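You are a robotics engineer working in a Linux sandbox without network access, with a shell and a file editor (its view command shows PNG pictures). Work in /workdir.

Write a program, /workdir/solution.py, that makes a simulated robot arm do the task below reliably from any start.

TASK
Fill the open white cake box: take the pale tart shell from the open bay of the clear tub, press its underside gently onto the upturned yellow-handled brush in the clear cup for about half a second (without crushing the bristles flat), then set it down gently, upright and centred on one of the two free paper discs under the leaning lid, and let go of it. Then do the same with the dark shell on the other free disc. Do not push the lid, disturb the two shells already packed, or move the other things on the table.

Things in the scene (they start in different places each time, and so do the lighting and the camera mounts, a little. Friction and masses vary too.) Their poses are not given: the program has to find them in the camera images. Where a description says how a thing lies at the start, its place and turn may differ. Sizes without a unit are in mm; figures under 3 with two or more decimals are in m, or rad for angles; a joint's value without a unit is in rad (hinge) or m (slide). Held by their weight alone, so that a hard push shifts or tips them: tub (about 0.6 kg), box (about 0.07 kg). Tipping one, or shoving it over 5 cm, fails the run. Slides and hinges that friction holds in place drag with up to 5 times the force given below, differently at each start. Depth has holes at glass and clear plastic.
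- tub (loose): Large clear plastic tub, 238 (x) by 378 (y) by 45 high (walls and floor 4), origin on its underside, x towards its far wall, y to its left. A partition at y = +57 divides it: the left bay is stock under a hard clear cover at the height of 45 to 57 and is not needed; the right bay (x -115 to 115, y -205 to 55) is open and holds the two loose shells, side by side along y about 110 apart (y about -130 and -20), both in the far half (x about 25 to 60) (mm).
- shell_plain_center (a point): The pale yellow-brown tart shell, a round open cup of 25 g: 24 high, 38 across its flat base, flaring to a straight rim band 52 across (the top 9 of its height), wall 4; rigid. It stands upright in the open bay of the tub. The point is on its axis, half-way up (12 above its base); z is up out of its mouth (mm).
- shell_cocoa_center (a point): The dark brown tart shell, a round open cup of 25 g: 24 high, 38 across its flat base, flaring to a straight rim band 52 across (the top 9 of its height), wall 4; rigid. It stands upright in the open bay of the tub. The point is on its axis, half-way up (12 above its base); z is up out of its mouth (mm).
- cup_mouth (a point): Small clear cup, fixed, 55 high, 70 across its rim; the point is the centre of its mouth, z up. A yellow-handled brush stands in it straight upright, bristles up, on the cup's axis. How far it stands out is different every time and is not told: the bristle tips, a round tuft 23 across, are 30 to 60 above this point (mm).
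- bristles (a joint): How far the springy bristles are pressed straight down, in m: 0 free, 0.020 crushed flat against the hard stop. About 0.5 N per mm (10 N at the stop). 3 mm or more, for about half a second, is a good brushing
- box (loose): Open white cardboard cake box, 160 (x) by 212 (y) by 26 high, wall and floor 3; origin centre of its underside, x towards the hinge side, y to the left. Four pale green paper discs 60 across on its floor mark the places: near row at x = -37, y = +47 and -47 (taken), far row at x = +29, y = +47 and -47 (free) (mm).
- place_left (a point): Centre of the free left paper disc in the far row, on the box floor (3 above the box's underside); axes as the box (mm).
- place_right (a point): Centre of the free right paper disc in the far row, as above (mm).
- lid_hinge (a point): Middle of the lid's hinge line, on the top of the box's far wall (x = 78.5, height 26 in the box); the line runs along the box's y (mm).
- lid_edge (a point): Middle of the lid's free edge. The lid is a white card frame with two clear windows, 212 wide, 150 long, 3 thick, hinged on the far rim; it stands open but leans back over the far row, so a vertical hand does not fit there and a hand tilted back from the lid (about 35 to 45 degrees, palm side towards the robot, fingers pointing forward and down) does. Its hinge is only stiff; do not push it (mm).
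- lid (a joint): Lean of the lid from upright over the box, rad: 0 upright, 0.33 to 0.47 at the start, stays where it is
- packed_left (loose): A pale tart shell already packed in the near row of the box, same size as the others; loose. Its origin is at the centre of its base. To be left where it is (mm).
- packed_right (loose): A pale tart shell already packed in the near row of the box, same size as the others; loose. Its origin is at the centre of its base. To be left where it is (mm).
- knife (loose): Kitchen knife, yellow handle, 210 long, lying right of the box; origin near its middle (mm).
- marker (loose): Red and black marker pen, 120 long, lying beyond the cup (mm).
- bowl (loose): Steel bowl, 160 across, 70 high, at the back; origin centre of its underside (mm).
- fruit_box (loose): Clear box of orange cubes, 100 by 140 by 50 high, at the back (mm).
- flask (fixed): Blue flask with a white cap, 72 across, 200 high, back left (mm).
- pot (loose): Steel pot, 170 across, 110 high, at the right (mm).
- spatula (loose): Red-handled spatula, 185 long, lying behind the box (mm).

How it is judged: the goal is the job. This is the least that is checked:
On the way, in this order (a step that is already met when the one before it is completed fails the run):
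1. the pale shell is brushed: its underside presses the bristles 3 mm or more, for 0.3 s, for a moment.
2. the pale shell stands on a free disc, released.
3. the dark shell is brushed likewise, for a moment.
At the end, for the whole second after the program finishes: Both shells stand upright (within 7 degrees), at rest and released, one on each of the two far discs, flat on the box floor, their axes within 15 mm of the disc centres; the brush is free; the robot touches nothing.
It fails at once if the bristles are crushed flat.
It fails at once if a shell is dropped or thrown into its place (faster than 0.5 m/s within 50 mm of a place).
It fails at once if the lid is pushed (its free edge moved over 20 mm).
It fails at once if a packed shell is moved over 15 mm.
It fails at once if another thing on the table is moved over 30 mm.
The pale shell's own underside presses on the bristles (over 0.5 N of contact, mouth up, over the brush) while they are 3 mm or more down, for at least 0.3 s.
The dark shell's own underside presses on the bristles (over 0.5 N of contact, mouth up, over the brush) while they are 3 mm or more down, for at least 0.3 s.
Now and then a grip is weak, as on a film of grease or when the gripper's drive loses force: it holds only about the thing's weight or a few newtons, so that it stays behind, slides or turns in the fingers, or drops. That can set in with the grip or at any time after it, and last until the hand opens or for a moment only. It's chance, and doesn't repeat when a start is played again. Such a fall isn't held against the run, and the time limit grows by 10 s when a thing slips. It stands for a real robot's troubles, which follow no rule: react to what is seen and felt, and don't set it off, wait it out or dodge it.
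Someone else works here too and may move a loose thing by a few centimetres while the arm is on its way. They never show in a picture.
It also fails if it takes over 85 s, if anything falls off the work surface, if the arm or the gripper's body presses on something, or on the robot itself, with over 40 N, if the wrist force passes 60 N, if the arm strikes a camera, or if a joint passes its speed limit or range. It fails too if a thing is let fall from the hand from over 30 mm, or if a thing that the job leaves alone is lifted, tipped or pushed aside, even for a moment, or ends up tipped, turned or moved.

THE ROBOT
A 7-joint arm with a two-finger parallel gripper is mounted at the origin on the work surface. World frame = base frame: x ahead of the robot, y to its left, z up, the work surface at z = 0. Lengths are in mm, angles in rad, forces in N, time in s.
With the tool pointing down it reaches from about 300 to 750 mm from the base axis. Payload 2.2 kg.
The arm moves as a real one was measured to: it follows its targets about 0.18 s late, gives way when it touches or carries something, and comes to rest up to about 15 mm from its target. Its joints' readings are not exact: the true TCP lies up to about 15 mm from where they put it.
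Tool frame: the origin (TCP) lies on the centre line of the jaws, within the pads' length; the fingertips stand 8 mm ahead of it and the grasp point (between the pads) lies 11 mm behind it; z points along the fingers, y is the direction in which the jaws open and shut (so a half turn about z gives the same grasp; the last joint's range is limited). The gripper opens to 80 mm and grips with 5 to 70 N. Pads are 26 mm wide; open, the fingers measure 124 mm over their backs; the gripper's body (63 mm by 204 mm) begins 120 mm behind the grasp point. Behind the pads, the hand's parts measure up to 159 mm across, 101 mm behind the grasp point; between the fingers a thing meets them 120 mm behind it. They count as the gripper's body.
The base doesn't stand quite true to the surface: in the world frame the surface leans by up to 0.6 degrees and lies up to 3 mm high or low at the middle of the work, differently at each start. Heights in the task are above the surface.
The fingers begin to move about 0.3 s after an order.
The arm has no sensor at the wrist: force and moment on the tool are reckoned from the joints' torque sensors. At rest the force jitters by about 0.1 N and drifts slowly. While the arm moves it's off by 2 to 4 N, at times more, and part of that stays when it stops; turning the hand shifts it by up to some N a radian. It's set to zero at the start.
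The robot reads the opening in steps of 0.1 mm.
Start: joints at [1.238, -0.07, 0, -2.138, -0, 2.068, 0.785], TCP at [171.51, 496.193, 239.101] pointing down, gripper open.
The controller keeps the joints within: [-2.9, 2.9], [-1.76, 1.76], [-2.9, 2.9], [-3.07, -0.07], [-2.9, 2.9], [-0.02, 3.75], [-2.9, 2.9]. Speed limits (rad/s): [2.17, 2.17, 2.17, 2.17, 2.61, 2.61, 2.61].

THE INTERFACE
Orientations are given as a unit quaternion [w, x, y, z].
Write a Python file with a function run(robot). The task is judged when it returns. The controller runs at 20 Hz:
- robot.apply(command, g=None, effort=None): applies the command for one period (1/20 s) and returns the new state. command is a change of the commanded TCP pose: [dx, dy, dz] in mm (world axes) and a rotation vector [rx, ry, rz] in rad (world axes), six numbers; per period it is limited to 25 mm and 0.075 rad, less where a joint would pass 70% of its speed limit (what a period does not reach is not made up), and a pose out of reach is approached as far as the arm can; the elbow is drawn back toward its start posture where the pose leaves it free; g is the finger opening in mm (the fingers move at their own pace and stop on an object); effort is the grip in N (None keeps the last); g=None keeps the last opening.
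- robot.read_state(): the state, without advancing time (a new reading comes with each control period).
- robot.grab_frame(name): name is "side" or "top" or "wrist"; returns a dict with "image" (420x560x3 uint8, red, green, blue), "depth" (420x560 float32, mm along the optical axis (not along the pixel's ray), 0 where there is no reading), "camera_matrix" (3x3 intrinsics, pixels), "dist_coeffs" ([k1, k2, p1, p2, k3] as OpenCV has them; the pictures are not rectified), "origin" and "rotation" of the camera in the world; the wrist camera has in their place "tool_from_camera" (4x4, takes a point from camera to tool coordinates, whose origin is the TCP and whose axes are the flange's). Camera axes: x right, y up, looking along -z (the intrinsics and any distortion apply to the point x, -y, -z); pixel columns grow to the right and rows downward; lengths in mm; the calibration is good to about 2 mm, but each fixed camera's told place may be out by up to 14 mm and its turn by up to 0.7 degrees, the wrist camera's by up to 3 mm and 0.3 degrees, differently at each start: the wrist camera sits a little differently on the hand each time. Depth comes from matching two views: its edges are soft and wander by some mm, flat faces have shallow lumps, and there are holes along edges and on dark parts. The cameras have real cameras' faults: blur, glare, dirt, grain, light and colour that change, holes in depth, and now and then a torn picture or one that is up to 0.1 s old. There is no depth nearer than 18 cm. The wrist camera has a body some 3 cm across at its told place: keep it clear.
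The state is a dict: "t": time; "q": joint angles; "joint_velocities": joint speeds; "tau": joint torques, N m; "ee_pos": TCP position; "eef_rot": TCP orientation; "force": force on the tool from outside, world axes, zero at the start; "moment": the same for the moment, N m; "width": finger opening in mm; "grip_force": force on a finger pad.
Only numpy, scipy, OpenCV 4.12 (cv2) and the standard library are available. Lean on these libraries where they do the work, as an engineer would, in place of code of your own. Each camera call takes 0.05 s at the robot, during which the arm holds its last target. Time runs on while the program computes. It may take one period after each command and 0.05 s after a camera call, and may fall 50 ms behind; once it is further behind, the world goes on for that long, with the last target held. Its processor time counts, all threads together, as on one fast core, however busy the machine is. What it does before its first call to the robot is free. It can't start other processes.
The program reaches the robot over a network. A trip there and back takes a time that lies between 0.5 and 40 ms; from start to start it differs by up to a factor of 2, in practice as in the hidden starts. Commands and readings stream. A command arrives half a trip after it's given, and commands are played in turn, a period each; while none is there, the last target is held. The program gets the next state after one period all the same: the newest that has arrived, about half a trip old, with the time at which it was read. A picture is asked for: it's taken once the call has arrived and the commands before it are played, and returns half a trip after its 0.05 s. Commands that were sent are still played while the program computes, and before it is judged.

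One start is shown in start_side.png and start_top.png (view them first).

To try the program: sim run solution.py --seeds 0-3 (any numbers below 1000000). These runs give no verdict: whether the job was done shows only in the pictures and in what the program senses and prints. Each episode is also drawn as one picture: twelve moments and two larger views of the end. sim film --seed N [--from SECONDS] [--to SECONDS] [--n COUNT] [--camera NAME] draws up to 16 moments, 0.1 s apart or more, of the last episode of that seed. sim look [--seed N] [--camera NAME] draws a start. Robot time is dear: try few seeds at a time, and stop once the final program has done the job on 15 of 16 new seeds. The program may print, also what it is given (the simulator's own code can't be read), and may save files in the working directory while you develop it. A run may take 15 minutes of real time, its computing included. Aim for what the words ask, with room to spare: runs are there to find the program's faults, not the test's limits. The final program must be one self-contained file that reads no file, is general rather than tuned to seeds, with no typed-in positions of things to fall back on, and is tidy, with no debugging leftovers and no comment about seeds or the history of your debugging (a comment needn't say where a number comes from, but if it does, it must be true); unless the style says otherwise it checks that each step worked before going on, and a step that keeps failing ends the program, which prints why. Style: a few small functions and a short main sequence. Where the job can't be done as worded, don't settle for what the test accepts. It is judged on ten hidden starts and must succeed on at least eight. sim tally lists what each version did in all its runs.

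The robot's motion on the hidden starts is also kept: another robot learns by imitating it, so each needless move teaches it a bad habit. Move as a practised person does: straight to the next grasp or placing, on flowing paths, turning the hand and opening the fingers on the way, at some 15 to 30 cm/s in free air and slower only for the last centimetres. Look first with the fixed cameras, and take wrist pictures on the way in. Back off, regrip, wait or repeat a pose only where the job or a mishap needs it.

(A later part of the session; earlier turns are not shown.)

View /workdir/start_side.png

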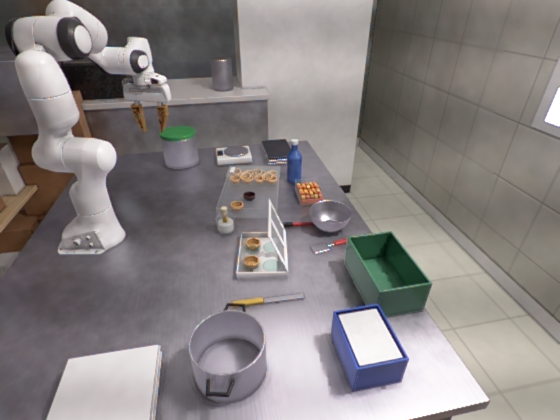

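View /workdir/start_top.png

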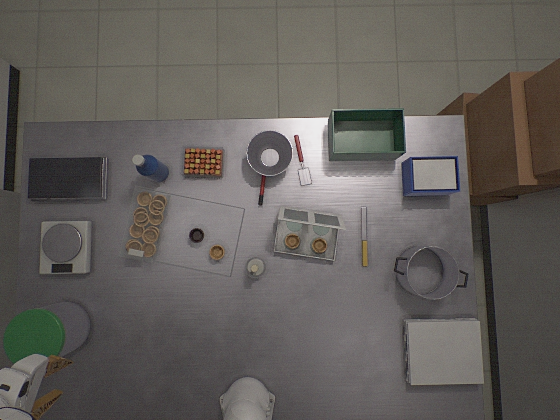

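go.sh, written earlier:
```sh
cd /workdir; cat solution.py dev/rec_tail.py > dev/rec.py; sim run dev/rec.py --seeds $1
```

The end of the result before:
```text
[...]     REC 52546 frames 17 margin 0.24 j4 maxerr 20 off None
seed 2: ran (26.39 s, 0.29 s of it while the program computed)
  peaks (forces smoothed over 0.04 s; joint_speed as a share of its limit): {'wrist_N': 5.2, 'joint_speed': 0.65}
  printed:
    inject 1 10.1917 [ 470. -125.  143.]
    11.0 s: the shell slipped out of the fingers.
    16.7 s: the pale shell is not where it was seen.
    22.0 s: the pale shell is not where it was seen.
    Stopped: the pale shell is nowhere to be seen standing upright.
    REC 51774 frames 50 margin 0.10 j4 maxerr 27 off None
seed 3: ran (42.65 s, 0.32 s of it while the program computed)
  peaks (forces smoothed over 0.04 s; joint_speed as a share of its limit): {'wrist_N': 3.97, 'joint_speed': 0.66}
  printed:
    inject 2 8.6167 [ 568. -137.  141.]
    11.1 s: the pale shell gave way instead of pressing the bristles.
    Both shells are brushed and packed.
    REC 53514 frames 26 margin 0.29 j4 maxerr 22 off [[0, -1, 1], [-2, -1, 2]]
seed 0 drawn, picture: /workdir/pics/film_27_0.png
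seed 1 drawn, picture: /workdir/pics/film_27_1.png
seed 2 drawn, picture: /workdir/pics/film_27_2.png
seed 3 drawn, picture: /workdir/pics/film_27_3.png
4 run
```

```bash
cd /workdir; for k in 52588 52546 51774 53514; do echo == $k; grep -v -e find_held -e detour data/r$k/ev.txt | sed -n '8,48p'; done; python3 -c "
import cv2,numpy as np
cv2.imwrite('a.png',np.vstack([np.hstack([cv2.imread('pics/film_27_%d.png'%i)[675:] for i in r]) for r in ((0,1),(2,3))]))"
```

View /workdir/a.png

```text
== 52588
4.88 [436 291  34]    plan_brushing[3] 0.8101864734347479 70 (20ms)
6.07 [406  75 142]    find_brush[4] None (0ms)
6.36 [395  26 162]    find_brush[5] [479.48   4.07 103.64] (4ms)
6.64 [386  19 159]    find_brush[6] [479.5    3.68 103.45] (4ms)
9.04 [483   8 118] >> place F[ 0.35 -0.9   8.14]
10.43 [ 409 -224  162]    find_box[7] [ 467.49 -266.69    3.37    0.  ] (36ms)
10.87 [ 420 -306  130]    find_box[8] [ 467.49 -264.19    3.68    0.03] (31ms)
11.31 [ 453 -309   94]    find_box[9] [ 467.49 -265.02    4.21    0.02] (38ms)
11.56 [ 468 -310   83] >> set_down F[ 3.41 -4.37  3.14]
11.71 [ 477 -311   76] !! the shell slipped out of the fingers
11.71 [ 477 -311   76] !! the shell slipped out of the fingers
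11.71 [ 477 -311   76] >> recover F[ 4.82 -5.11  3.35]
12.01 [ 488 -308   61] >> search F[ 5.14 -5.06  1.3 ]
12.14 [ 489 -310   64]    find_shell[10] None (16ms)
12.14 [ 489 -310   64]    find_shell[10] None (4ms)
12.57 [ 481 -335  117]    find_shell[11] None (20ms)
12.57 [ 481 -335  117]    find_shell[11] None (5ms)
13.02 [ 455 -322  158]    find_shell[12] [ 492.24 -311.24    9.29] (28ms)
13.02 [ 455 -322  158] >> pick F[ 6.34 -6.91  1.43]
13.02 [ 455 -322  158]    plan_grasp[12] 1.3916563341275414 (8ms)
15.10 [481  75 140]    find_shell[13] [527.66 184.8    9.41] (20ms)
15.54 [516 140 102]    find_shell[14] [527.68 186.38  10.44] (20ms)
16.02 [522 168  62]    find_shell[15] [527.96 188.33  11.07] (12ms)
17.57 [530 190  34] >> brush_shell F[-2.36 -0.63  0.75]
17.57 [530 190  34]    plan_brushing[15] 0.7933420371857948 0 (4ms)
20.32 [482   6 118] >> place F[ 0.73 -0.71  8.25]
21.30 [ 408 -126  160]    find_box[17] [ 467.49 -264.75    4.54    0.03] (36ms)
21.74 [ 418 -207  133]    find_box[18] [ 467.49 -264.75    3.16    0.03] (40ms)
22.23 [ 451 -218   92]    find_box[19] [ 467.49 -262.25    4.93    0.03] (40ms)
22.38 [ 461 -216   84] >> set_down F[ 3.54 -2.69  3.39]
23.98 [ 497 -215   31] >> leave_box F[ 3.39 -5.55  2.43]
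24.97 [ 458 -220   84]    find_shell[20] [ 495.66 -216.63    9.73] (16ms)
== 52546
4.09 [480 178  53]    find_shell[5] [481.38 189.06   8.09] (16ms)
5.49 [485 192  31] >> brush_shell F[-0.37 -0.2  -2.62]
5.49 [485 192  31]    plan_brushing[5] 0.5235987755982988 70 (23ms)
6.22 [494 106 133]    find_brush[6] None (0ms)
6.48 [487  59 142]    find_brush[7] [588.23 -15.8  106.42] (4ms)
6.53 [487  49 141] !! the shell slipped out of the fingers
6.53 [487  49 141] >> recover F[-2.44 -1.74 -2.25]
6.53 [487  49 141] >> search F[-2.44 -1.74 -2.25]
6.96 [488  38 155]    find_shell[8] None (16ms)
6.96 [488  38 155]    find_shell[8] None (4ms)
7.33 [477  54 181]    find_shell[9] None (24ms)
7.33 [477  54 181]    find_shell[9] None (3ms)
7.59 [469  66 202]    find_shell[10] None (16ms)
7.59 [469  66 202]    find_shell[10] None (4ms)
7.87 [456  74 209]    find_shell[11] None (16ms)
7.87 [456  74 209]    find_shell[11] None (8ms)
8.13 [452  73 205]    find_shell[12] None (16ms)
8.13 [452  73 205]    find_shell[12] None (4ms)
8.61 [428  56 202]    find_shell[13] None (20ms)
8.61 [428  56 202]    find_shell[13] None (8ms)
8.88 [379  28 208]    find_shell[14] None (20ms)
8.88 [379  28 208]    find_shell[14] None (4ms)
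9.15 [365  23 212]    find_shell[15] None (12ms)
9.15 [365  23 212]    find_shell[15] None (4ms)
9.42 [364  22 210]    find_shell[16] None (12ms)
9.42 [364  22 210]    find_shell[16] None (1ms)
== 51774
5.85 [596  61  30] >> brush_shell F[-0.87 -1.31 -0.21]
5.85 [596  61  30]    plan_brushing[4] 0.2925081084024017 35 (19ms)
7.03 [440 -37 147]    find_brush[5] None (0ms)
7.31 [412 -87 153]    find_brush[6] [ 470.87 -117.39  110.79] (4ms)
7.59 [406 -95 153]    find_brush[7] [ 468.71 -119.9   110.97] (0ms)
9.84 [ 474 -118  121] >> place F[-3.39 -2.26  4.  ]
10.97 [ 383 -255  151]    find_box[8] [ 422.93 -305.56    1.41   -0.16] (36ms)
11.03 [ 381 -268  149] !! the shell slipped out of the fingers
11.03 [ 381 -268  149] >> recover F[-2.26 -4.    0.11]
11.03 [ 381 -268  149] >> search F[-2.26 -4.    0.11]
11.41 [ 363 -328  133]    find_shell[9] None (12ms)
11.41 [ 363 -328  133]    find_shell[9] None (5ms)
11.89 [ 372 -269  172]    find_shell[10] None (20ms)
11.89 [ 372 -269  172]    find_shell[10] None (8ms)
12.18 [ 367 -227  199]    find_shell[11] None (16ms)
12.18 [ 367 -227  199]    find_shell[11] None (4ms)
12.46 [ 360 -207  209]    find_shell[12] None (14ms)
12.46 [ 360 -207  209]    find_shell[12] None (4ms)
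12.74 [ 356 -208  207]    find_shell[13] None (13ms)
12.74 [ 356 -208  207]    find_shell[13] None (4ms)
13.18 [ 347 -207  206]    find_shell[14] None (16ms)
13.18 [ 347 -207  206]    find_shell[14] None (4ms)
13.46 [ 292 -213  207]    find_shell[15] None (12ms)
13.46 [ 292 -213  207]    find_shell[15] None (4ms)
13.73 [ 249 -217  212]    find_shell[16] [ 392.27 -283.02    5.33] (22ms)
13.73 [ 249 -217  212] >> pick F[-1.61 -1.43 -1.31]
13.73 [ 249 -217  212]    plan_grasp[16] -0.15707963267948966 (0ms)
14.37 [ 292 -231  157]    find_shell[17] None (8ms)
14.75 [ 332 -256  111]    find_shell[18] None (8ms)
15.03 [ 352 -272   95]    find_shell[19] None (12ms)
15.32 [ 359 -280   87]    find_shell[20] None (8ms)
15.59 [ 360 -279   82]    find_shell[21] None (8ms)
15.88 [ 361 -275   81]    find_shell[22] None (4ms)
16.16 [ 349 -281   84]    find_shell[23] None (4ms)
16.44 [ 324 -284  106]    find_shell[24] None (4ms)
16.73 [ 312 -283  119]    find_shell[25] None (8ms)
16.73 [ 312 -283  119] !! the pale shell is not where it was seen
16.73 [ 312 -283  119] >> recover F[-1.96 -2.03 -0.71]
16.73 [ 312 -283  119] >> search F[-1.96 -2.03 -0.71]
17.21 [ 308 -277  140]    find_shell[26] None (20ms)
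17.21 [ 308 -277  140]    find_shell[26] None (4ms)
== 53514
5.01 [436 251  27]    plan_brushing[3] 0.27190880384011207 70 (19ms)
6.43 [476 -30 140]    find_brush[4] [ 565.51 -138.85  113.04] (0ms)
6.72 [481 -81 153]    find_brush[5] [ 565.8  -139.08  114.33] (4ms)
11.07 [ 569 -139  121] !! the pale shell gave way instead of pressing the bristles
11.07 [ 569 -139  121] >> recover F[-1.37 -1.24 -1.07]
11.07 [ 569 -139  121] >> put_back F[-1.37 -1.24 -1.07]
12.72 [453 156 107] >> set_down F[-1.36 -1.87 -1.77]
15.47 [442 244  36] >> pick F[-0.21 -1.02 -3.4 ]
15.47 [442 244  36]    plan_grasp[5] 1.4785563313226162 (11ms)
15.60 [446 236  53]    find_shell[6] [434.62 251.9    6.06] (19ms)
16.03 [436 212  96]    find_shell[7] [433.88 250.47   4.04] (16ms)
16.47 [422 229  61]    find_shell[8] [434.8  251.94   4.89] (19ms)
16.90 [432 246  39]    find_shell[9] [434.83 252.82   5.26] (12ms)
18.10 [435 256  28] >> brush_shell F[-0.29  0.81 -0.92]
18.10 [435 256  28]    plan_brushing[9] 0.28265534863442643 0 (6ms)
21.73 [ 569 -138  130] >> place F[-0.36 -2.08  2.64]
23.37 [ 422 -331  179]    find_box[11] [ 474.2  -376.5     0.33    0.07] (36ms)
23.85 [ 430 -421  120]    find_box[12] [ 474.2  -361.5     0.14    0.07] (35ms)
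24.12 [ 447 -418  101]    find_box[13] [ 474.2  -361.5     0.7     0.07] (44ms)
24.55 [ 467 -408   93]    find_box[14] [ 474.2  -361.5     0.88    0.07] (44ms)
24.70 [ 474 -409   87] >> set_down F[-0.79 -2.38 -0.37]
26.35 [ 510 -406   27] >> leave_box F[-0.5  -1.61 -1.54]
27.32 [ 471 -415   80]    find_shell[15] [ 506.42 -407.58    4.5 ] (4ms)
27.48 [ 459 -414   94] >> pick F[-0.9  -1.72 -2.83]
27.48 [ 459 -414   94]    plan_grasp[15] 1.4740933651745172 (4ms)
29.50 [417  24 111]    find_shell[16] [419.15 145.26   1.49] (15ms)
29.93 [408  98 103]    find_shell[17] [419.17 145.82   2.86] (16ms)
30.20 [408 111  73]    find_shell[18] [419.9  147.73   3.79] (15ms)
30.48 [415 126  54]    find_shell[19] [420.24 148.8    4.1 ] (11ms)
30.96 [419 137  49]    find_shell[20] [420.32 149.6    3.68] (15ms)
32.31 [422 150  26] >> brush_shell F[-1.65 -0.89 -2.58]
32.31 [422 150  26]    plan_brushing[20] 0.28265534863442643 0 (3ms)
35.79 [ 569 -138  128] >> place F[-0.5  -1.39  1.83]
36.98 [ 419 -219  160]    find_box[22] [ 474.2  -361.5     1.79    0.07] (32ms)
37.46 [ 425 -315  122]    find_box[23] [ 474.2  -359.     -0.05    0.03] (28ms)
37.94 [ 459 -311   88]    find_box[24] [ 474.2  -359.84    1.04    0.05] (36ms)
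38.14 [ 471 -311   80] >> set_down F[-0.58 -2.79 -0.98]
39.74 [ 503 -312   26] >> leave_box F[ 0.57 -1.3   0.46]
40.73 [ 464 -319   78]    find_shell[25] [ 499.49 -312.33    5.37] (12ms)
```

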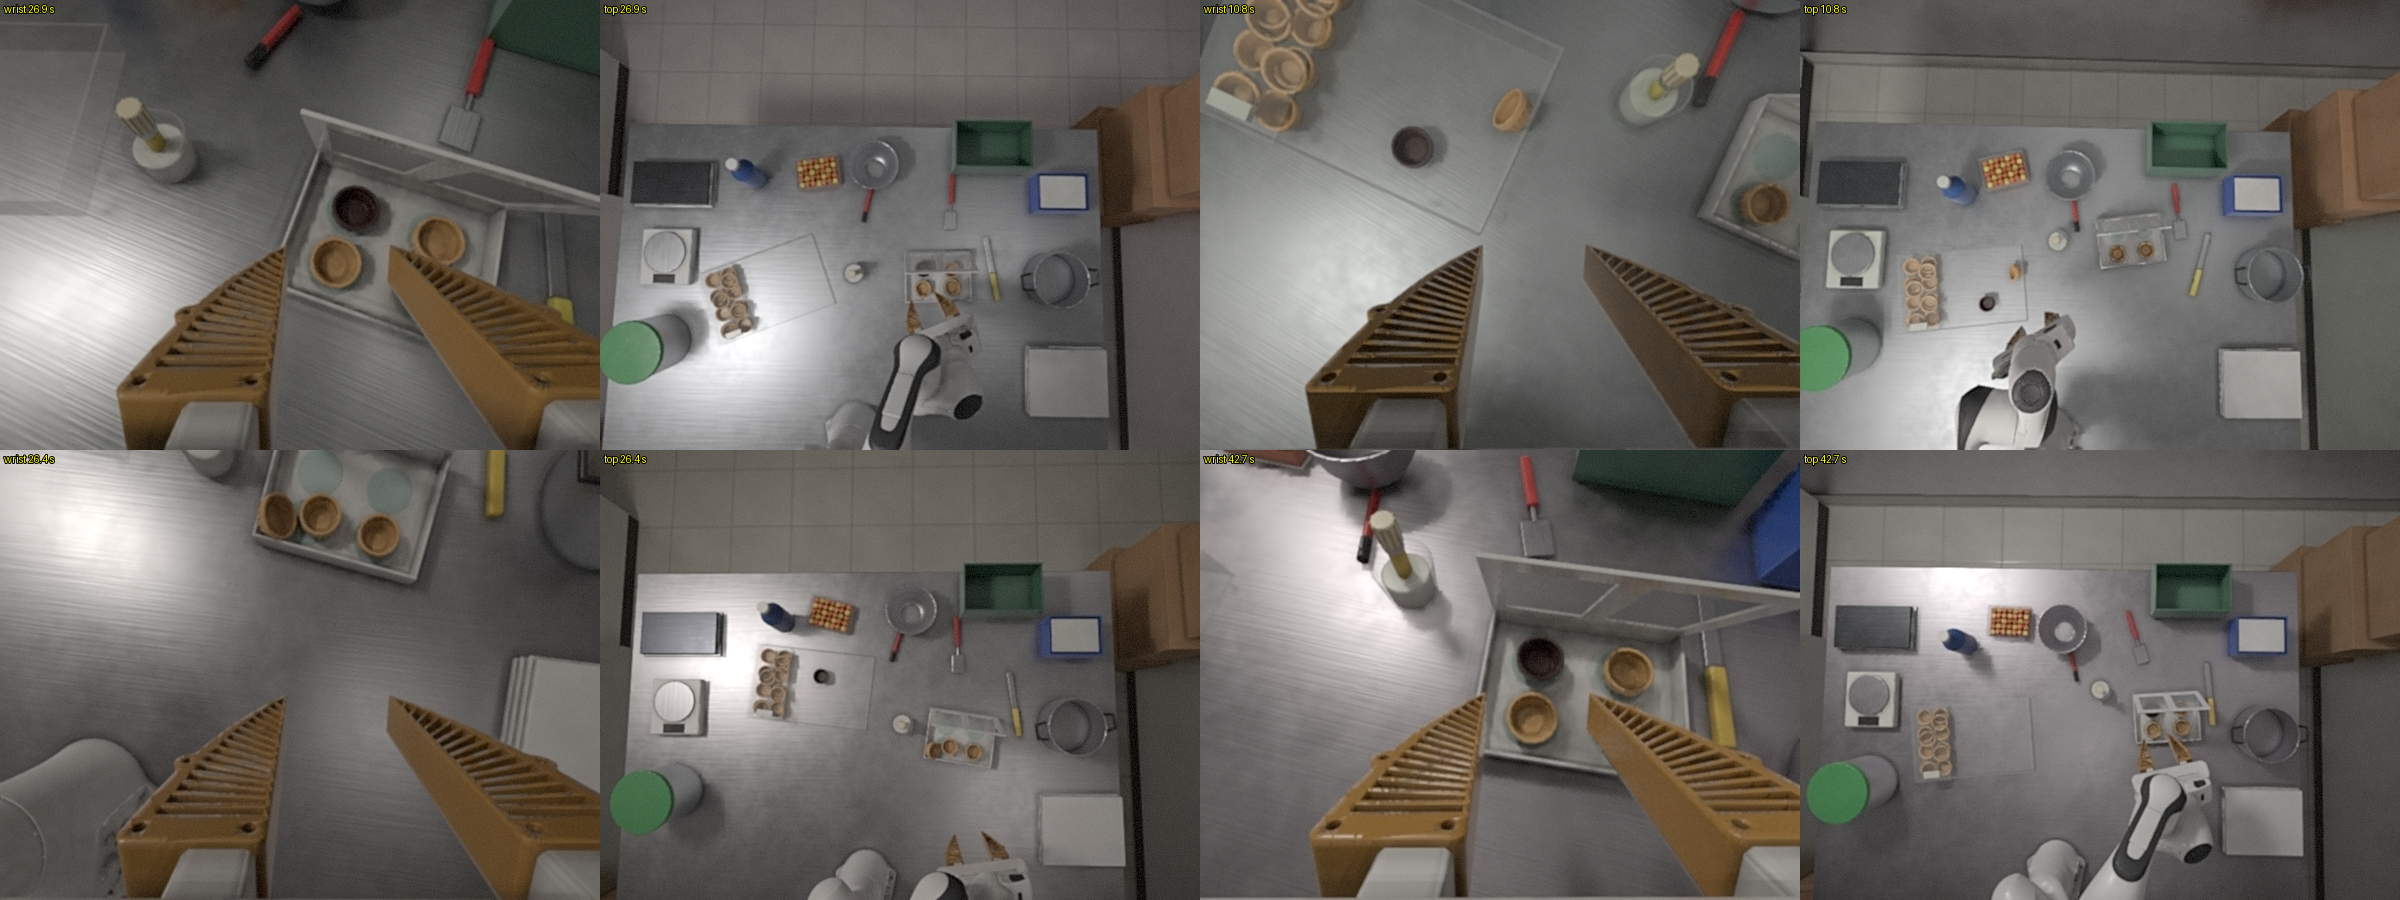

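```bash
cd /workdir; python3 - <<'E'
import sys;sys.path[:0]=['.','dev']
from ed import edit
s=open('solution.py').read()
a=s.index("class Estimate:");b=s.index("# ---------------------------------------------------------------- keeping clear")
s=s[:a]+'''class Estimate:
    """A thing's place. It is sure while the latest sighting agrees with one of the two before it.

    Once confirmed it does not follow a lone odd sighting, which may be a stale or torn picture."""

    def __init__(self, value):
        self.value = value
        self.doubt()

    def doubt(self):
        self.sightings, self.sure, self.confirmed = [], False, False

    def add(self, sighting):
        if sighting is None:
            return
        agreeing = [old for old in self.sightings[-2:] if np.linalg.norm((sighting - old)[:3]) < 4.5]
        self.sightings.append(sighting)
        self.sure = bool(agreeing)
        if self.sure:
            self.value, self.confirmed = 0.6 * sighting + 0.4 * agreeing[-1], True
        elif not self.confirmed:
            self.value = sighting


'''+s[b:]
a=s.index("def search(");b=s.index("def recover(")
s=s[:a]+'''def search(arm, scene, name, near):
    """Rises over a point, looking for the shell on the table and on top of the brush."""
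    shell = scene.shells[name] = Estimate(near * [1, 1, 0])

    def look(view):
        for spot, reach in ((shell.value, 170), (scene.brush.value, 25)):
            if not shell.sightings:
                shell.add(find_shell(view, name, spot, reach, scene.packed_shells(), arm.width))

    for back in (40, 110):
        lookout = shifted(np.r_[shell.value, arm.lead[3], 0.2], 210, back)
        travel(arm, scene, name, lambda: lookout, look, look_within=np.inf, until=lambda: shell.sightings)
        if arm.wait(lambda: lookout, lambda: shell.sightings, 0.9, look):
            return
    raise Failure(f"the {name} shell is nowhere to be seen standing upright")


'''+s[b:]
open('solution.py','w').write(s)
edit(('''        seen = self.shells[name].last
        return seen is not None and np.hypot(*(seen - self.place_point(name))[:2]) < 9''','''        seen = self.shells[name].sightings
        return bool(seen) and np.hypot(*(seen[-1] - self.place_point(name))[:2]) < 9'''),
("if thing.last is None]","if not thing.sightings]"),("lambda: shell.last is not None, 1.0","lambda: shell.sightings, 1.0"),
("(distance_to(xy, others) > 35)","(distance_to(xy, others) > 44)"),
("    arm.move(entry(2), 90, look)\n","    arm.move(entry(2), 90, look)\n    arm.wait(entry(2), lambda: box.sure, 0.6, look)\n"),
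("depth < PRESS_DEPTH + 4","depth < PRESS_DEPTH + 2"),
("lambda: shifted(arm.carrying_pose(base, yaw), 60, 15))","lambda: shifted(arm.carrying_pose(base, yaw), 60, 15),\n           lambda view: watch_held(arm, view), look_within=250)"),
('''    near, arm.touching = arm.states[0]["ee_pos"], False
    left_behind = isinstance(mishap, Slip) and np.linalg.norm(near - scene.picked_at[0]) < 60
''','''    arm.touching, slipped = False, isinstance(mishap, Slip)
    near = arm.states[0]["ee_pos"] if slipped else scene.shells[name].value
    left_behind = slipped and np.linalg.norm(near - scene.picked_at[0]) < 60
'''),
('''    slant, most_skew = (np.interp(up, (7, 34, 70, 105), values) for values in ((0.3, 0.5, 0.7, 0.78), (0, 0.17, 0.48, 0.65)))
''','''    heights = (7, 34, 70, 105)
    slant, most_skew = np.interp(up, heights, (0.3, 0.5, 0.7, 0.78)), np.interp(up, heights, (0, 0.17, 0.48, 0.65))
'''),
('''            poses += [shifted(pose, -30), shifted(pose, 18, LOOKOUT, choice[1]), shifted(pose, 0, LOOKOUT / 2, choice[1] / 2)]
        return awkwardness(obstacles, hand, poses, 24 if seen else 34, less_slant=0.25) - choice[1] / 2000
''','''            poses += [shifted(pose, -30), shifted(pose, 0, LOOKOUT / 2, left / 2), shifted(pose, 18, LOOKOUT, left)]
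        return awkwardness(obstacles, hand, poses, 24 if seen else 34, less_slant=0.25) - left / 2000
'''),("        pose = grasp_pose(tip, choice[0])\n","        yaw, left = choice\n        pose = grasp_pose(tip, yaw)\n"),
('''        travel(arm, scene, name, over(18, LOOKOUT, left), look, look_within=110)
        if not any(arm.wait(over(*spot), lambda: brush.sure, 1.4, look) for spot in ((18, LOOKOUT, left), (70, 110, left))):
''','''        vantages = over(18, LOOKOUT, left), over(70, 110, left)
        travel(arm, scene, name, vantages[0], look, look_within=110)
        if not any(arm.wait(vantage, lambda: brush.sure, 1.4, look) for vantage in vantages):
'''),
('''outline(31.5, 102, -131, 25), outline(31.5, 102, -170, 30),
                       circles''','''outline(31.5, 102, -131, 25),
                       outline(31.5, 102, -170, 30), circles'''))
E
awk 'length>120{print FILENAME": "FNR}' solution.py; OMP_NUM_THREADS=1 OPENBLAS_NUM_THREADS=1 python3 dev/mock.py 60; sh dev/go.sh 100-103 | grep -v drawn;  sed -n '/^# -* keeping clear/,$p' solution.py
```

```text
seed T margin joint t q3 q6 | lid tub brush packed | times | lines
[[ 0.   25.94  0.05  4.    1.89  0.36  2.19  7.68  1.96 10.38  8.71  3.64  3.77  4.84 11.55  1.  ]
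 [ 2.95 26.25  0.06  4.    6.26  0.37  2.23 14.03  2.98 12.56  9.89 11.78  3.87  7.38 11.88  1.  ]
 [29.5  27.77  0.19  4.    7.25  0.48  2.79 15.68 15.52 15.77 11.51 12.75  5.32  9.33 24.25  1.  ]
 [56.05 28.96  0.43  4.   23.39  1.83 20.08 16.74 25.82 18.62 12.7  25.9  19.26 22.32 26.    1.  ]
 [59.   29.52  0.49  4.   27.02  2.54 26.38 17.14 29.78 19.16 13.12 26.84 19.7  23.1  26.41  1.  ]]
q3>1.7 0.06666666666666667 [ 5.  5. 14. 26.]
[45.   27.02  0.05  4.   27.02  1.86  4.72  7.68 13.86 15.6   9.64  3.64  4.47  7.61 23.94  1.  ] 
seed 100: ran (30.0 s, 0.3 s of it while the program computed)
  peaks (forces smoothed over 0.04 s; joint_speed as a share of its limit): {'wrist_N': 4.44, 'joint_speed': 0.68}
  printed:
    Both shells are brushed and packed.
    REC 54237 frames 19 margin 0.32 j4 maxerr 16 off [[-1, 0, 2], [-1, 0, 0]]
seed 101: ran (30.32 s, 0.28 s of it while the program computed)
  peaks (forces smoothed over 0.04 s; joint_speed as a share of its limit): {'wrist_N': 4.28, 'joint_speed': 0.69}
  printed:
    Both shells are brushed and packed.
    REC 52270 frames 21 margin 0.16 j4 maxerr 17 off [[-1, -2, 2], [-2, -3, 1]]
seed 102: ran (28.28 s, 0.3 s of it while the program computed)
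  peaks (forces smoothed over 0.04 s; joint_speed as a share of its limit): {'wrist_N': 4.16, 'joint_speed': 0.67}
  printed:
    Both shells are brushed and packed.
    REC 55194 frames 21 margin 0.13 j4 maxerr 18 off [[0, -1, 2], [-2, -4, 0]]
seed 103: ran (28.11 s, 0.31 s of it while the program computed)
  peaks (forces smoothed over 0.04 s; joint_speed as a share of its limit): {'wrist_N': 5.56, 'joint_speed': 0.63}
  printed:
    Both shells are brushed and packed.
    REC 51905 frames 20 margin 0.13 j4 maxerr 17 off [[1, -1, 2], [1, -1, 1]]
4 run
# ---------------------------------------------------------------- keeping clear

def outline(half_x, half_y, z, step=10):
    xs, ys = (np.linspace(-h, h, int(2 * h / step) + 1) for h in (half_x, half_y))
    return np.vstack([lattice(xs, (-half_y, half_y), [z]), lattice((-half_x, half_x), ys, [z])])


def hand_points(width, laden):
    """Points on the fingers, body, wrist, camera and any held shell, in the tool frame."""
    fingers = [lattice((-13, 13), (-y, -width / 2, width / 2, y), [z])
               for z in (8, -12, -35, -60, -85) for y in [width / 2 + np.interp(-z, (-8, 30, 112), (8, 22, 40))]]
    parts = fingers + [outline(25, width / 2 + 40, -112, 25), outline(31.5, 102, -131, 25),
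                       outline(31.5, 102, -170, 30), circles((45, -210)), circles((15, -165)) + [70, -25, 0]]
    if laden:
        shell = circles((19, 0), (26, 24)) - [GRASP_AHEAD, 0, GRASP_HEIGHT]
        parts.append(hand_rotation(np.r_[0, 0, 0, 0, TILT]).inv().apply(shell))
    return np.vstack(parts)


LIDS = np.array([(78.5 - s * np.sin(lean), y, 26 + s * np.cos(lean))
                 for lean, s, y in product((0.33, 0.47), range(0, 151, 10), np.linspace(-106, 106, 22))])
BOX_POINTS = np.vstack([outline(80, 106, 26), LIDS])
TUB_POINTS = np.vstack([outline(115, 185, z) - [0, 20, 0] for z in (15, 30, 45)]
                       + [lattice(range(-119, 120, 14), range(57, 170, 14), [57])])
BRUSH_POINTS = circles((12, 0), (12, -15), (12, -30), (35, -30), (35, -45), (35, -60))


class Scene:
    """Where things are thought to be."""

    def __init__(self, tub, cup, box, shells):
        self.tub, self.box = tub, Estimate(box)
        self.brush = Estimate(cup + 115 * UP)       # as high as it can be, until it is seen
        self.shells = {name: Estimate(base) for name, base in shells.items()}
        self.filled = list(PACKED)
        self.picked_at = None                       # base point and heading of the last grasp
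        self.bumps = np.empty((0, 3))               # where the fingertips met something unforeseen

    def packed_shells(self):
        return [in_world(self.box.value, x, y, BOX_FLOOR) for x, y in self.filled]

    def place_point(self, name):
        return in_world(self.box.value, *PLACES[name], BOX_FLOOR)

    def on_disc(self, name):
        seen = self.shells[name].sightings
        return bool(seen) and np.hypot(*(seen[-1] - self.place_point(name))[:2]) < 9

    def shift_surveyed(self, error):
        """Corrects what only the top camera has seen by that camera's error in x and y."""
        for frame in [self.tub] + [thing.value for thing in (self.box, *self.shells.values()) if not thing.sightings]:
            frame[:2] += error[:2]

    def in_box(self, point):
        return outside_of(((point - self.box.value[:3]) @ turn(self.box.value[3]))[:2], (0, 0), (80, 106)) < 0

    def obstacles(self, name, brush=True):
        parts = [points @ turn(frame[3]).T + frame[:3]
                 for points, frame in ((TUB_POINTS, self.tub), (BOX_POINTS, self.box.value))]
        shells = self.packed_shells() + [shell.value for other, shell in self.shells.items() if other != name]
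        parts += [circles((26, 24)) + base for base in shells]
        return cKDTree(np.vstack(parts + [self.bumps] + [BRUSH_POINTS + self.brush.value] * brush))


def clearance(obstacles, hand, poses, enough):
    points = hand @ hand_rotation(poses).inv().as_matrix() + poses[:, None, :3]
    return np.minimum(obstacles.query(points, distance_upper_bound=enough)[0].min(1), enough)


def cramp(poses):
    """How much too close the wrist comes to the shoulder for the elbow's range."""
    wrists = poses[:, :3] - hand_rotation(poses).apply(TOOL_LENGTH * UP)
    return max(0.0, LEAST_REACH - np.linalg.norm(wrists - LINKS[0, 1] * UP, axis=1).min())


def awkwardness(obstacles, hand, poses, room, less_slant=0.0):
    """Rates a set of poses: the first should slant from the radial direction, more so near the base."""
    poses = np.array(poses)
    easy = np.interp(np.hypot(*poses[0, :2]), (400, 680), np.radians((70, 32))) - less_slant
    crowding = (room - clearance(obstacles, hand, poses, room).min()) / (0.55 * room)
    return abs(poses[0, 3] - bearing(poses[0]) - easy) + crowding ** 2 + cramp(poses) / 25


def headings(point):
    """The headings at a point that keep the wrist bent to one and the same side."""
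    return bearing(point) + np.radians(np.arange(30, 96, 5))


def detour(obstacles, hand, start, end, margin=32):
    """No waypoint if the straight way is free, else the one that lengthens it least."""
    left = np.cross(UP, unit((end - start)[:3] + 1e-6))
    vias = [start + f * (end - start) + np.r_[side * left + rise * UP, 0, 0]
            for f, side, rise in product((0.5, 0.2, 0.8), (0, -50, 50, -100, 100, -160), (0, 30, 60, 100))]
    vias.sort(key=lambda via: round(np.linalg.norm((via - start)[:3]) + np.linalg.norm((end - via)[:3]), 3))
    at_ends, shortfalls = clearance(obstacles, hand, np.array([start, end]), margin), []
    for via in vias:
        via[3] += min(cramp(via[None]) / 60, 0.5)
        poses = np.vstack([np.linspace(start, via, 10), np.linspace(via, end, 10)])
        wanted = np.min([room + 0.15 * np.linalg.norm(poses[:, :3] - pose[:3], axis=1)
                         for room, pose in zip(at_ends, (start, end))], axis=0)
        shortfalls.append(np.max(np.minimum(wanted, margin) - clearance(obstacles, hand, poses, margin))
                          + max(0.0, cramp(poses) - cramp(poses[[0, -1]])) / 2)
        if shortfalls[-1] < 4:
            break
    best = int(np.argmin(shortfalls))
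    return [vias[best]] if best else []


# ---------------------------------------------------------------- moving

class Arm:
    """Follows a lead point that runs from goal to goal; a moving average rounds off its corners.

    Joint friction is fed forward. The remaining error, against the path as it was a lag ago, is
    trimmed away. Goals are functions, so that they follow what the camera reports on the way."""
    SUBSTEP, SMOOTHING, LAGS = 0.01, 34, np.array([0.13, 0.2, 0.27, 0.36])
    TRIM_GAIN = np.repeat((0.14, 0.07), 3)
    LOOK_TIME, PICTURE_AGE = 0.07, 0.055

    def __init__(self, robot):
        self.robot, self.states = robot, deque([robot.read_state()], 6)
        forward = self.rotation.apply([1, 0, 0])
        self.lead = np.r_[self.tcp, np.arctan2(forward[1], forward[0]), 0]
        self.trail = deque([self.lead] * self.SMOOTHING, self.SMOOTHING)
        self.path = deque([np.r_[self.time, self.lead]], 16)
        self.sent, self.trim, self.boost = (self.tcp, self.rotation), np.zeros(6), np.zeros(6)
        self.pace, self.looked, self.opening = 1.0, -1.0, OPEN
        self.held = None        # base and axis of the gripped shell, in the tool frame
        self.touching = False   # in contact the height is not trimmed
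        self.bumped = False

    state = property(lambda self: self.states[-1])
    tcp = property(lambda self: self.state["ee_pos"])
    rotation = property(lambda self: Rotation.from_quat(self.state["eef_rot"], scalar_first=True))
    time = property(lambda self: self.state["t"])
    width = property(lambda self: self.state["width"])

    def push(self, readings=3):
        """The upward force on the tool, averaged over the last readings."""
        return np.mean([state["force"][2] for state in list(self.states)[-readings:]])

    def gap(self, pose):
        return np.linalg.norm(pose[:3] - self.tcp)

    def advance(self, goal, speed, duration):
        for _ in range(max(1, round(duration * self.pace / self.SUBSTEP))):
            gap = goal - self.lead
            time_left = max(np.linalg.norm(gap[:3]) / speed, np.linalg.norm(gap[3:]) / TURN_RATE)
            self.lead = goal if time_left <= self.SUBSTEP else self.lead + gap * self.SUBSTEP / time_left
            self.trail.append(self.lead)
        return np.mean(self.trail, axis=0)

    def tracking_error(self):
        times, *columns = np.array(self.path).T
        due = np.array([np.interp(self.time - self.LAGS, times, column).mean() for column in columns])
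        return twist(due, self.rotation, self.tcp)

    def correction(self):
        """What to add to the path for the arm to stay on it. Also slows the pace where joints would race."""
        first, last = self.trail[0], self.trail[-1]
        velocity = twist(last, hand_rotation(first), first[:3]) * self.pace / (self.SMOOTHING * self.SUBSTEP)
        change = self.tracking_error() * self.TRIM_GAIN / (1 + (np.linalg.norm(velocity[:3]) / 130) ** 2)
        change[2] *= not self.touching
        self.trim += change
        J, measured = jacobian(self.state["q"], self.tcp), self.state["joint_velocities"]
        rates = measured + np.linalg.pinv(J) @ (velocity + change / 0.05 - J @ measured)
        strain = np.max(np.abs(rates) / JOINT_SPEEDS)
        self.pace = np.clip(self.pace * np.clip(0.5 / max(strain, 0.1), 0.7, 1.1), 0.4, 1)
        self.boost += 0.6 * (J @ (JOINT_FRICTION * np.tanh(rates / 0.03) + JOINT_LAG * rates) - self.boost)
        return self.trim + self.boost

    def step(self, goal, speed, look=None, look_interval=0.3):
        """One control period towards goal, followed by a look if one is wanted and due."""
        looking = look is not None and self.time - self.looked > look_interval
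        pose = self.advance(goal, speed, 0.05 + looking * self.LOOK_TIME / 2)
        extra = self.correction()
        self.path.append(np.r_[self.time, pose])
        position, rotation = self.sent
        command = np.r_[pose[:3] + extra[:3] - position,
                        (Rotation.from_rotvec(extra[3:]) * hand_rotation(pose) * rotation.inv()).as_rotvec()]
        command /= max(1, np.linalg.norm(command[:3]) / 24, np.linalg.norm(command[3:]) / 0.07)
        self.sent = position + command[:3], Rotation.from_rotvec(command[3:]) * rotation
        self.states.append(self.robot.apply(command, self.opening, GRIP_FORCE))
        self.feel()
        if looking:
            look(self.wrist_view())
            self.path.append(np.r_[self.time - 0.05, pose])
            self.advance(goal, speed, self.LOOK_TIME / 2)

    def feel(self):
        if self.held is not None and self.width < SHELL_WIDTH - 12:
            self.held = None
            raise Slip("the shell slipped out of the fingers")
        was_bumped, self.bumped = self.bumped, np.linalg.norm(self.state["force"]) > BUMP_FORCE - 5 * self.bumped
        if self.bumped and not was_bumped:
            raise Mishap("the hand bumped into something")

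    def wrist_view(self):
        before, frame = self.state, self.robot.grab_frame("wrist")
        self.states.append(self.robot.read_state())
        self.looked = self.time
        share = 1 - self.PICTURE_AGE / max(self.time - before["t"], self.PICTURE_AGE)
        both = Rotation.from_quat([before["eef_rot"], self.state["eef_rot"]], scalar_first=True)
        return View(frame, before["ee_pos"] + share * (self.tcp - before["ee_pos"]),
                    both.mean([1 - share, share]).as_matrix())

    def reached(self, goal):
        return np.abs(goal() - self.lead).max() < 1e-6

    def move(self, goal, speed, look=None):
        """Heads for goal() and returns without stopping, so that moves flow into one another."""
        while not self.reached(goal):
            self.step(goal(), speed, look)

    def wait(self, goal, done, seconds, look=None, speed=NEAR):
        """Heads for goal() and stays there until done(); tells whether that came about in time."""
        deadline = self.time + seconds
        while not done():
            if self.time > deadline:
                return False
            self.step(goal(), speed, look, look_interval=0.14)
        return True

    def halt(self, pose):
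        """Drops the rest of the path."""
        self.lead = pose
        self.trail.extend([pose] * self.SMOOTHING)

    def carrying_pose(self, point, yaw):
        """The pose that has the held shell as upright as can be, just resting on a point."""
        base, axis = self.held
        pose = np.r_[point, yaw, np.clip(np.arctan2(axis[0], -axis[2]), TILT - 0.02, TILT + 0.15)]
        base, axis, fingertip = hand_rotation(pose).apply([base, axis, (-11, 0, 8)])
        pose[:2] -= (base + 12 * axis)[:2]
        pose[2] -= min(base[2] - 19 * np.hypot(*axis[:2]), fingertip[2])
        return pose


def travel(arm, scene, name, goal, look=None, look_within=150, until=lambda: False):
    """Goes to goal() around whatever is in the way, looking over the last stretch."""
    hand = hand_points(arm.opening or SHELL_WIDTH, laden=arm.held is not None)
    for leg in [lambda via=via: via for via in detour(scene.obstacles(name), hand, arm.lead, goal())] + [goal]:
        while not (arm.reached(leg) or until()):
            arm.step(leg(), FAST, look if arm.gap(goal()) < look_within else None)


def off_line(arm, pose):
    """The TCP's distance from the line that runs along the fingers through a pose."""
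    return np.linalg.norm(np.cross(arm.tcp - pose[:3], hand_rotation(pose).apply(UP)))


# ---------------------------------------------------------------- the steps of the job

def grasp_pose(base, yaw):
    return np.r_[base + GRASP_AHEAD * ahead(yaw) + GRASP_HEIGHT * UP, yaw, TILT]


def plan_grasp(scene, name):
    """The heading with which to grasp a shell."""
    base = scene.shells[name].value
    if scene.in_box(base):
        return scene.box.value[3]
    obstacles, hand = scene.obstacles(name), hand_points(OPEN, laden=False)
    return min(headings(base), key=lambda yaw: awkwardness(
        obstacles, hand, [backed_off(grasp_pose(base, yaw), distance) for distance in (0, 30, 60, 95)], 18))


def swing_in(arm, goal):
    """The first part of the way from the start: round the base with the hand nearly upright.

    Tilting early would fold the arm up and make the shoulder swing round."""
    via = arm.lead + 0.6 * (goal - arm.lead)
    via = np.r_[via[:3] + 40 * ahead(bearing(via)) - 20 * UP, via[3], 0.25 * TILT]
    arm.move(lambda: via, FAST)


def pick(arm, scene, name):
    shell = scene.shells[name]
    shell.doubt()
    arm.opening = OPEN
    yaw = plan_grasp(scene, name)

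    def above(distance):
        return lambda: backed_off(grasp_pose(shell.value, yaw), distance)

    def look(view):
        shell.add(find_shell(view, name, shell.value, 80, scene.packed_shells(), arm.width))

    if arm.lead[4] == 0:
        swing_in(arm, above(95)())
    travel(arm, scene, name, above(95), look, look_within=120)
    arm.move(above(65), NEAR, look)
    vantages = above(65), lambda: shifted(above(95)(), 10, 35)      # the second sees what the fingers hide
    if not any(arm.wait(vantage, lambda: shell.sightings, 1.0, look) for vantage in vantages):
        raise Mishap(f"the {name} shell is not where it was seen")
    arm.move(above(34), NEAR, look)
    if not arm.wait(above(34), lambda: shell.sure and off_line(arm, above(0)()) < 8, 2.5, look):
        raise Mishap(f"could not line up with the {name} shell")
    arm.move(above(0), SLOW, look)
    if not arm.wait(above(0), lambda: arm.gap(above(0)()) < 4.5, 2.0, speed=SLOW):
        raise Mishap(f"the fingers did not get down around the {name} shell")
    arm.opening = 0.0
    arm.wait(above(0), lambda: arm.state["grip_force"] > 0.5 * GRIP_FORCE, 1.0, speed=SLOW)
    if not SHELL_WIDTH - 9 < arm.width < SHELL_WIDTH + 4:
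        raise Mishap(f"the fingers closed to {arm.width:.0f} mm, not on the {name} shell's rim")
    base, axis = arm.rotation.inv().apply([shell.value - arm.tcp, UP])
    arm.held, scene.picked_at = (base * [1, 0, 1], axis), (shell.value, yaw)
    lifted = shifted(arm.lead, 40, 12)
    arm.move(lambda: lifted, NEAR)


def watch_held(arm, view):
    """Follows the shell if it has slid or turned in the fingers."""
    arm.held = find_held(view, *arm.held) or arm.held


def check_grip(arm, name):
    base, axis = hand_rotation(np.r_[0, 0, 0, 0, TILT]).apply(arm.held)
    slide = np.linalg.norm(base + GRASP_HEIGHT * axis + [GRASP_AHEAD, 0, 0])
    if slide > 11 or axis[2] < np.cos(np.radians(15)):
        raise PoorGrip(f"the {name} shell has slid or turned in the fingers")


def plan_brushing(scene, name):
    """The heading at the brush, and how far to its left to look at it from."""
    obstacles, hand = scene.obstacles(name, brush=False), hand_points(SHELL_WIDTH, laden=True)
    tip, seen = scene.brush.value, scene.brush.sure

    def cost(choice):
        yaw, left = choice
        pose = grasp_pose(tip, yaw)
        poses = [shifted(pose, -PRESS_DEPTH)]
        if not seen:
            poses += [shifted(pose, -30), shifted(pose, 0, LOOKOUT / 2, left / 2), shifted(pose, 18, LOOKOUT, left)]
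        return awkwardness(obstacles, hand, poses, 24 if seen else 34, less_slant=0.25) - left / 2000

    return min(product(headings(tip), [0] if seen else (0, 35, 70)), key=cost)


def reach_brush(arm, scene, name):
    """Brings the shell over the brush; the first time from behind, where the camera sees the tuft."""
    brush, (yaw, left) = scene.brush, plan_brushing(scene, name)

    def over(*offsets):
        return lambda: shifted(arm.carrying_pose(brush.value, yaw), *offsets)

    def look(view):
        watch_held(arm, view)
        brush.add(find_brush(view, brush.value))

    if brush.sure:
        travel(arm, scene, name, over(24), lambda view: watch_held(arm, view))
    else:
        surveyed = brush.value
        vantages = over(18, LOOKOUT, left), over(70, 110, left)
        travel(arm, scene, name, vantages[0], look, look_within=110)
        if not any(arm.wait(vantage, lambda: brush.sure, 1.4, look) for vantage in vantages):
            raise Mishap("the brush is not to be seen")
        scene.shift_surveyed(brush.value - surveyed)
        arm.move(over(18, 8), NEAR)
    check_grip(arm, name)
    return over


def brush_shell(arm, scene, name):
    over = reach_brush(arm, scene, name)
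    if not arm.wait(over(8), lambda: arm.gap(over(13)()) < 8, 2.0, speed=SLOW):
        raise Mishap(f"could not bring the {name} shell over the brush")
    free, (least, most) = arm.push(6), PRESS_FORCE
    aim, pressed, deadline = PRESS_DEPTH + ARM_GIVE, 0.0, arm.time + 2.5
    while pressed < 0.3 and arm.time < deadline:
        force, depth = arm.push() - free, over(0)()[2] - arm.tcp[2]
        arm.touching = depth > -2
        if force > least and depth > 4 or force > 4:
            pressed += 0.05
        elif arm.reached(over(-aim)) and depth < PRESS_DEPTH + 2:
            aim += 0.6
        if force > most:
            aim -= 1.5
        arm.step(over(-aim)(), 50)
    arm.move(over(20), NEAR)
    arm.touching = False
    if pressed < 0.3:
        raise PoorGrip(f"the {name} shell gave way instead of pressing the bristles")


def set_down(arm, goal):
    """Lowers the shell until it is felt to stand, and lets go."""
    arm.move(lambda: shifted(goal(), 10), SLOW)
    free = arm.push(6)

    def landed():
        height = arm.tcp[2] - goal()[2]
        return height < -1 or arm.push(1) - free > (2.5 if height < 5 else 9)

    arm.wait(lambda: shifted(goal(), -4), landed, 1.8, speed=TOUCH)
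    if arm.tcp[2] - goal()[2] > 8:
        raise Mishap("the shell met something on the way down")
    rest = shifted(goal(), arm.tcp[2] - goal()[2])
    arm.held, arm.opening, arm.touching = None, OPEN, True
    arm.wait(lambda: rest, lambda: arm.width > SHELL_WIDTH + 3, 1.5)
    arm.touching = False


def place(arm, scene, name):
    box = scene.box
    box.doubt()

    def final():
        return arm.carrying_pose(scene.place_point(name), box.value[3])

    def entry(stage):
        return lambda: lead_in(final(), *ENTRY[stage])

    def look(view):
        watch_held(arm, view)
        box.add(find_box(view, box.value))

    travel(arm, scene, name, entry(0), look, look_within=130)
    arm.move(entry(1), NEAR, look)
    if not arm.wait(entry(1), lambda: box.sure and np.linalg.norm(arm.tracking_error()[:3]) < 12, 2.5, look):
        raise Mishap("could not line up with the box")
    check_grip(arm, name)
    arm.move(entry(2), 90, look)
    arm.wait(entry(2), lambda: box.sure, 0.6, look)
    set_down(arm, final)
    scene.shells[name] = Estimate(scene.place_point(name))


def leave_box(arm, scene, name):
    """Backs out from under the lid, checking on the way that the shell stands on its disc."""
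    shell, released = scene.shells[name], arm.lead
    above, halfway, outside = (lambda spot=spot: lead_in(released, *spot) for spot in EXIT)

    def look(view):
        shell.add(find_shell(view, name, scene.place_point(name), 40, scene.packed_shells(), arm.width))

    arm.move(above, 100)
    arm.move(halfway, NEAR)
    arm.move(outside, 200, look)
    if not arm.wait(outside, lambda: scene.on_disc(name), 1.0, look):
        raise Mishap(f"the {name} shell is not seen centred on its disc")


# ---------------------------------------------------------------- mishaps

def put_back(arm, scene, name):
    """Stands the shell where it was taken from, to be gripped anew."""
    base, yaw = scene.picked_at
    travel(arm, scene, name, lambda: shifted(arm.carrying_pose(base, yaw), 60, 15),
           lambda view: watch_held(arm, view), look_within=250)
    set_down(arm, lambda: arm.carrying_pose(base, yaw))
    scene.shells[name] = Estimate(base)
    clear = backed_off(arm.lead, 65)
    arm.move(lambda: clear, NEAR)


def search(arm, scene, name, near):
    """Rises over a point, looking for the shell on the table and on top of the brush."""
    shell = scene.shells[name] = Estimate(near * [1, 1, 0])

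    def look(view):
        for spot, reach in ((shell.value, 170), (scene.brush.value, 25)):
            if not shell.sightings:
                shell.add(find_shell(view, name, spot, reach, scene.packed_shells(), arm.width))

    for back in (40, 110):
        lookout = shifted(np.r_[shell.value, arm.lead[3], 0.2], 210, back)
        travel(arm, scene, name, lambda: lookout, look, look_within=np.inf, until=lambda: shell.sightings)
        if arm.wait(lambda: lookout, lambda: shell.sightings, 0.9, look):
            return
    raise Failure(f"the {name} shell is nowhere to be seen standing upright")


def recover(arm, scene, name, mishap):
    """Gets the hand clear, and the shell either well gripped or found again."""
    arm.touching, slipped = False, isinstance(mishap, Slip)
    near = arm.states[0]["ee_pos"] if slipped else scene.shells[name].value
    left_behind = slipped and np.linalg.norm(near - scene.picked_at[0]) < 60
    if arm.bumped:
        tips = arm.tcp + arm.rotation.apply(lattice((-10, 10), (-arm.width / 2, arm.width / 2), [8]))
        scene.bumps = np.vstack([scene.bumps, tips])
        arm.halt(np.r_[arm.tcp, arm.lead[3:]])
    if arm.held is None:
        arm.opening = OPEN
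        arm.wait(lambda: arm.lead, lambda: arm.width > SHELL_WIDTH + 3 or arm.state["grip_force"] < 1, 1.0)
    if arm.lead[2] < 80:
        clear = shifted(arm.lead, 34, 11)
        arm.move(lambda: clear, NEAR)
    if arm.held is None and not left_behind:
        search(arm, scene, name, near)
    elif isinstance(mishap, PoorGrip):
        put_back(arm, scene, name)


# ---------------------------------------------------------------- the job

def look_over_table(robot):
    for _ in range(ATTEMPTS):
        scene = survey(View(robot.grab_frame("top")), robot.read_state()["ee_pos"])
        if scene is not None:
            return scene
    raise Failure("the top camera does not show the tub, both shells, the cup and the box")


def pack(arm, scene, name):
    brushed, mishap = False, None
    for _ in range(ATTEMPTS):
        try:
            if mishap is not None:
                recover(arm, scene, name, mishap)
                if brushed and arm.held is None and scene.on_disc(name):
                    return
            if arm.held is None:
                pick(arm, scene, name)
            if not brushed:
                brush_shell(arm, scene, name)
                brushed = True
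            place(arm, scene, name)
            leave_box(arm, scene, name)
            return
        except Mishap as error:
            print(f"{arm.time:.1f} s: {error}.")
            mishap = error
    raise Failure(f"{ATTEMPTS} attempts at the {name} shell failed, the last because {mishap}")


def run(robot):
    try:
        scene = look_over_table(robot)
        arm = Arm(robot)
        for name in PLACES:
            pack(arm, scene, name)
            scene.filled.append(PLACES[name])
            del scene.shells[name]
        arm.wait(lambda: arm.lead, lambda: arm.gap(arm.lead) < 4, 0.8)
        print("Both shells are brushed and packed.")
    except Failure as reason:
        print(f"Stopped: {reason}.")
```

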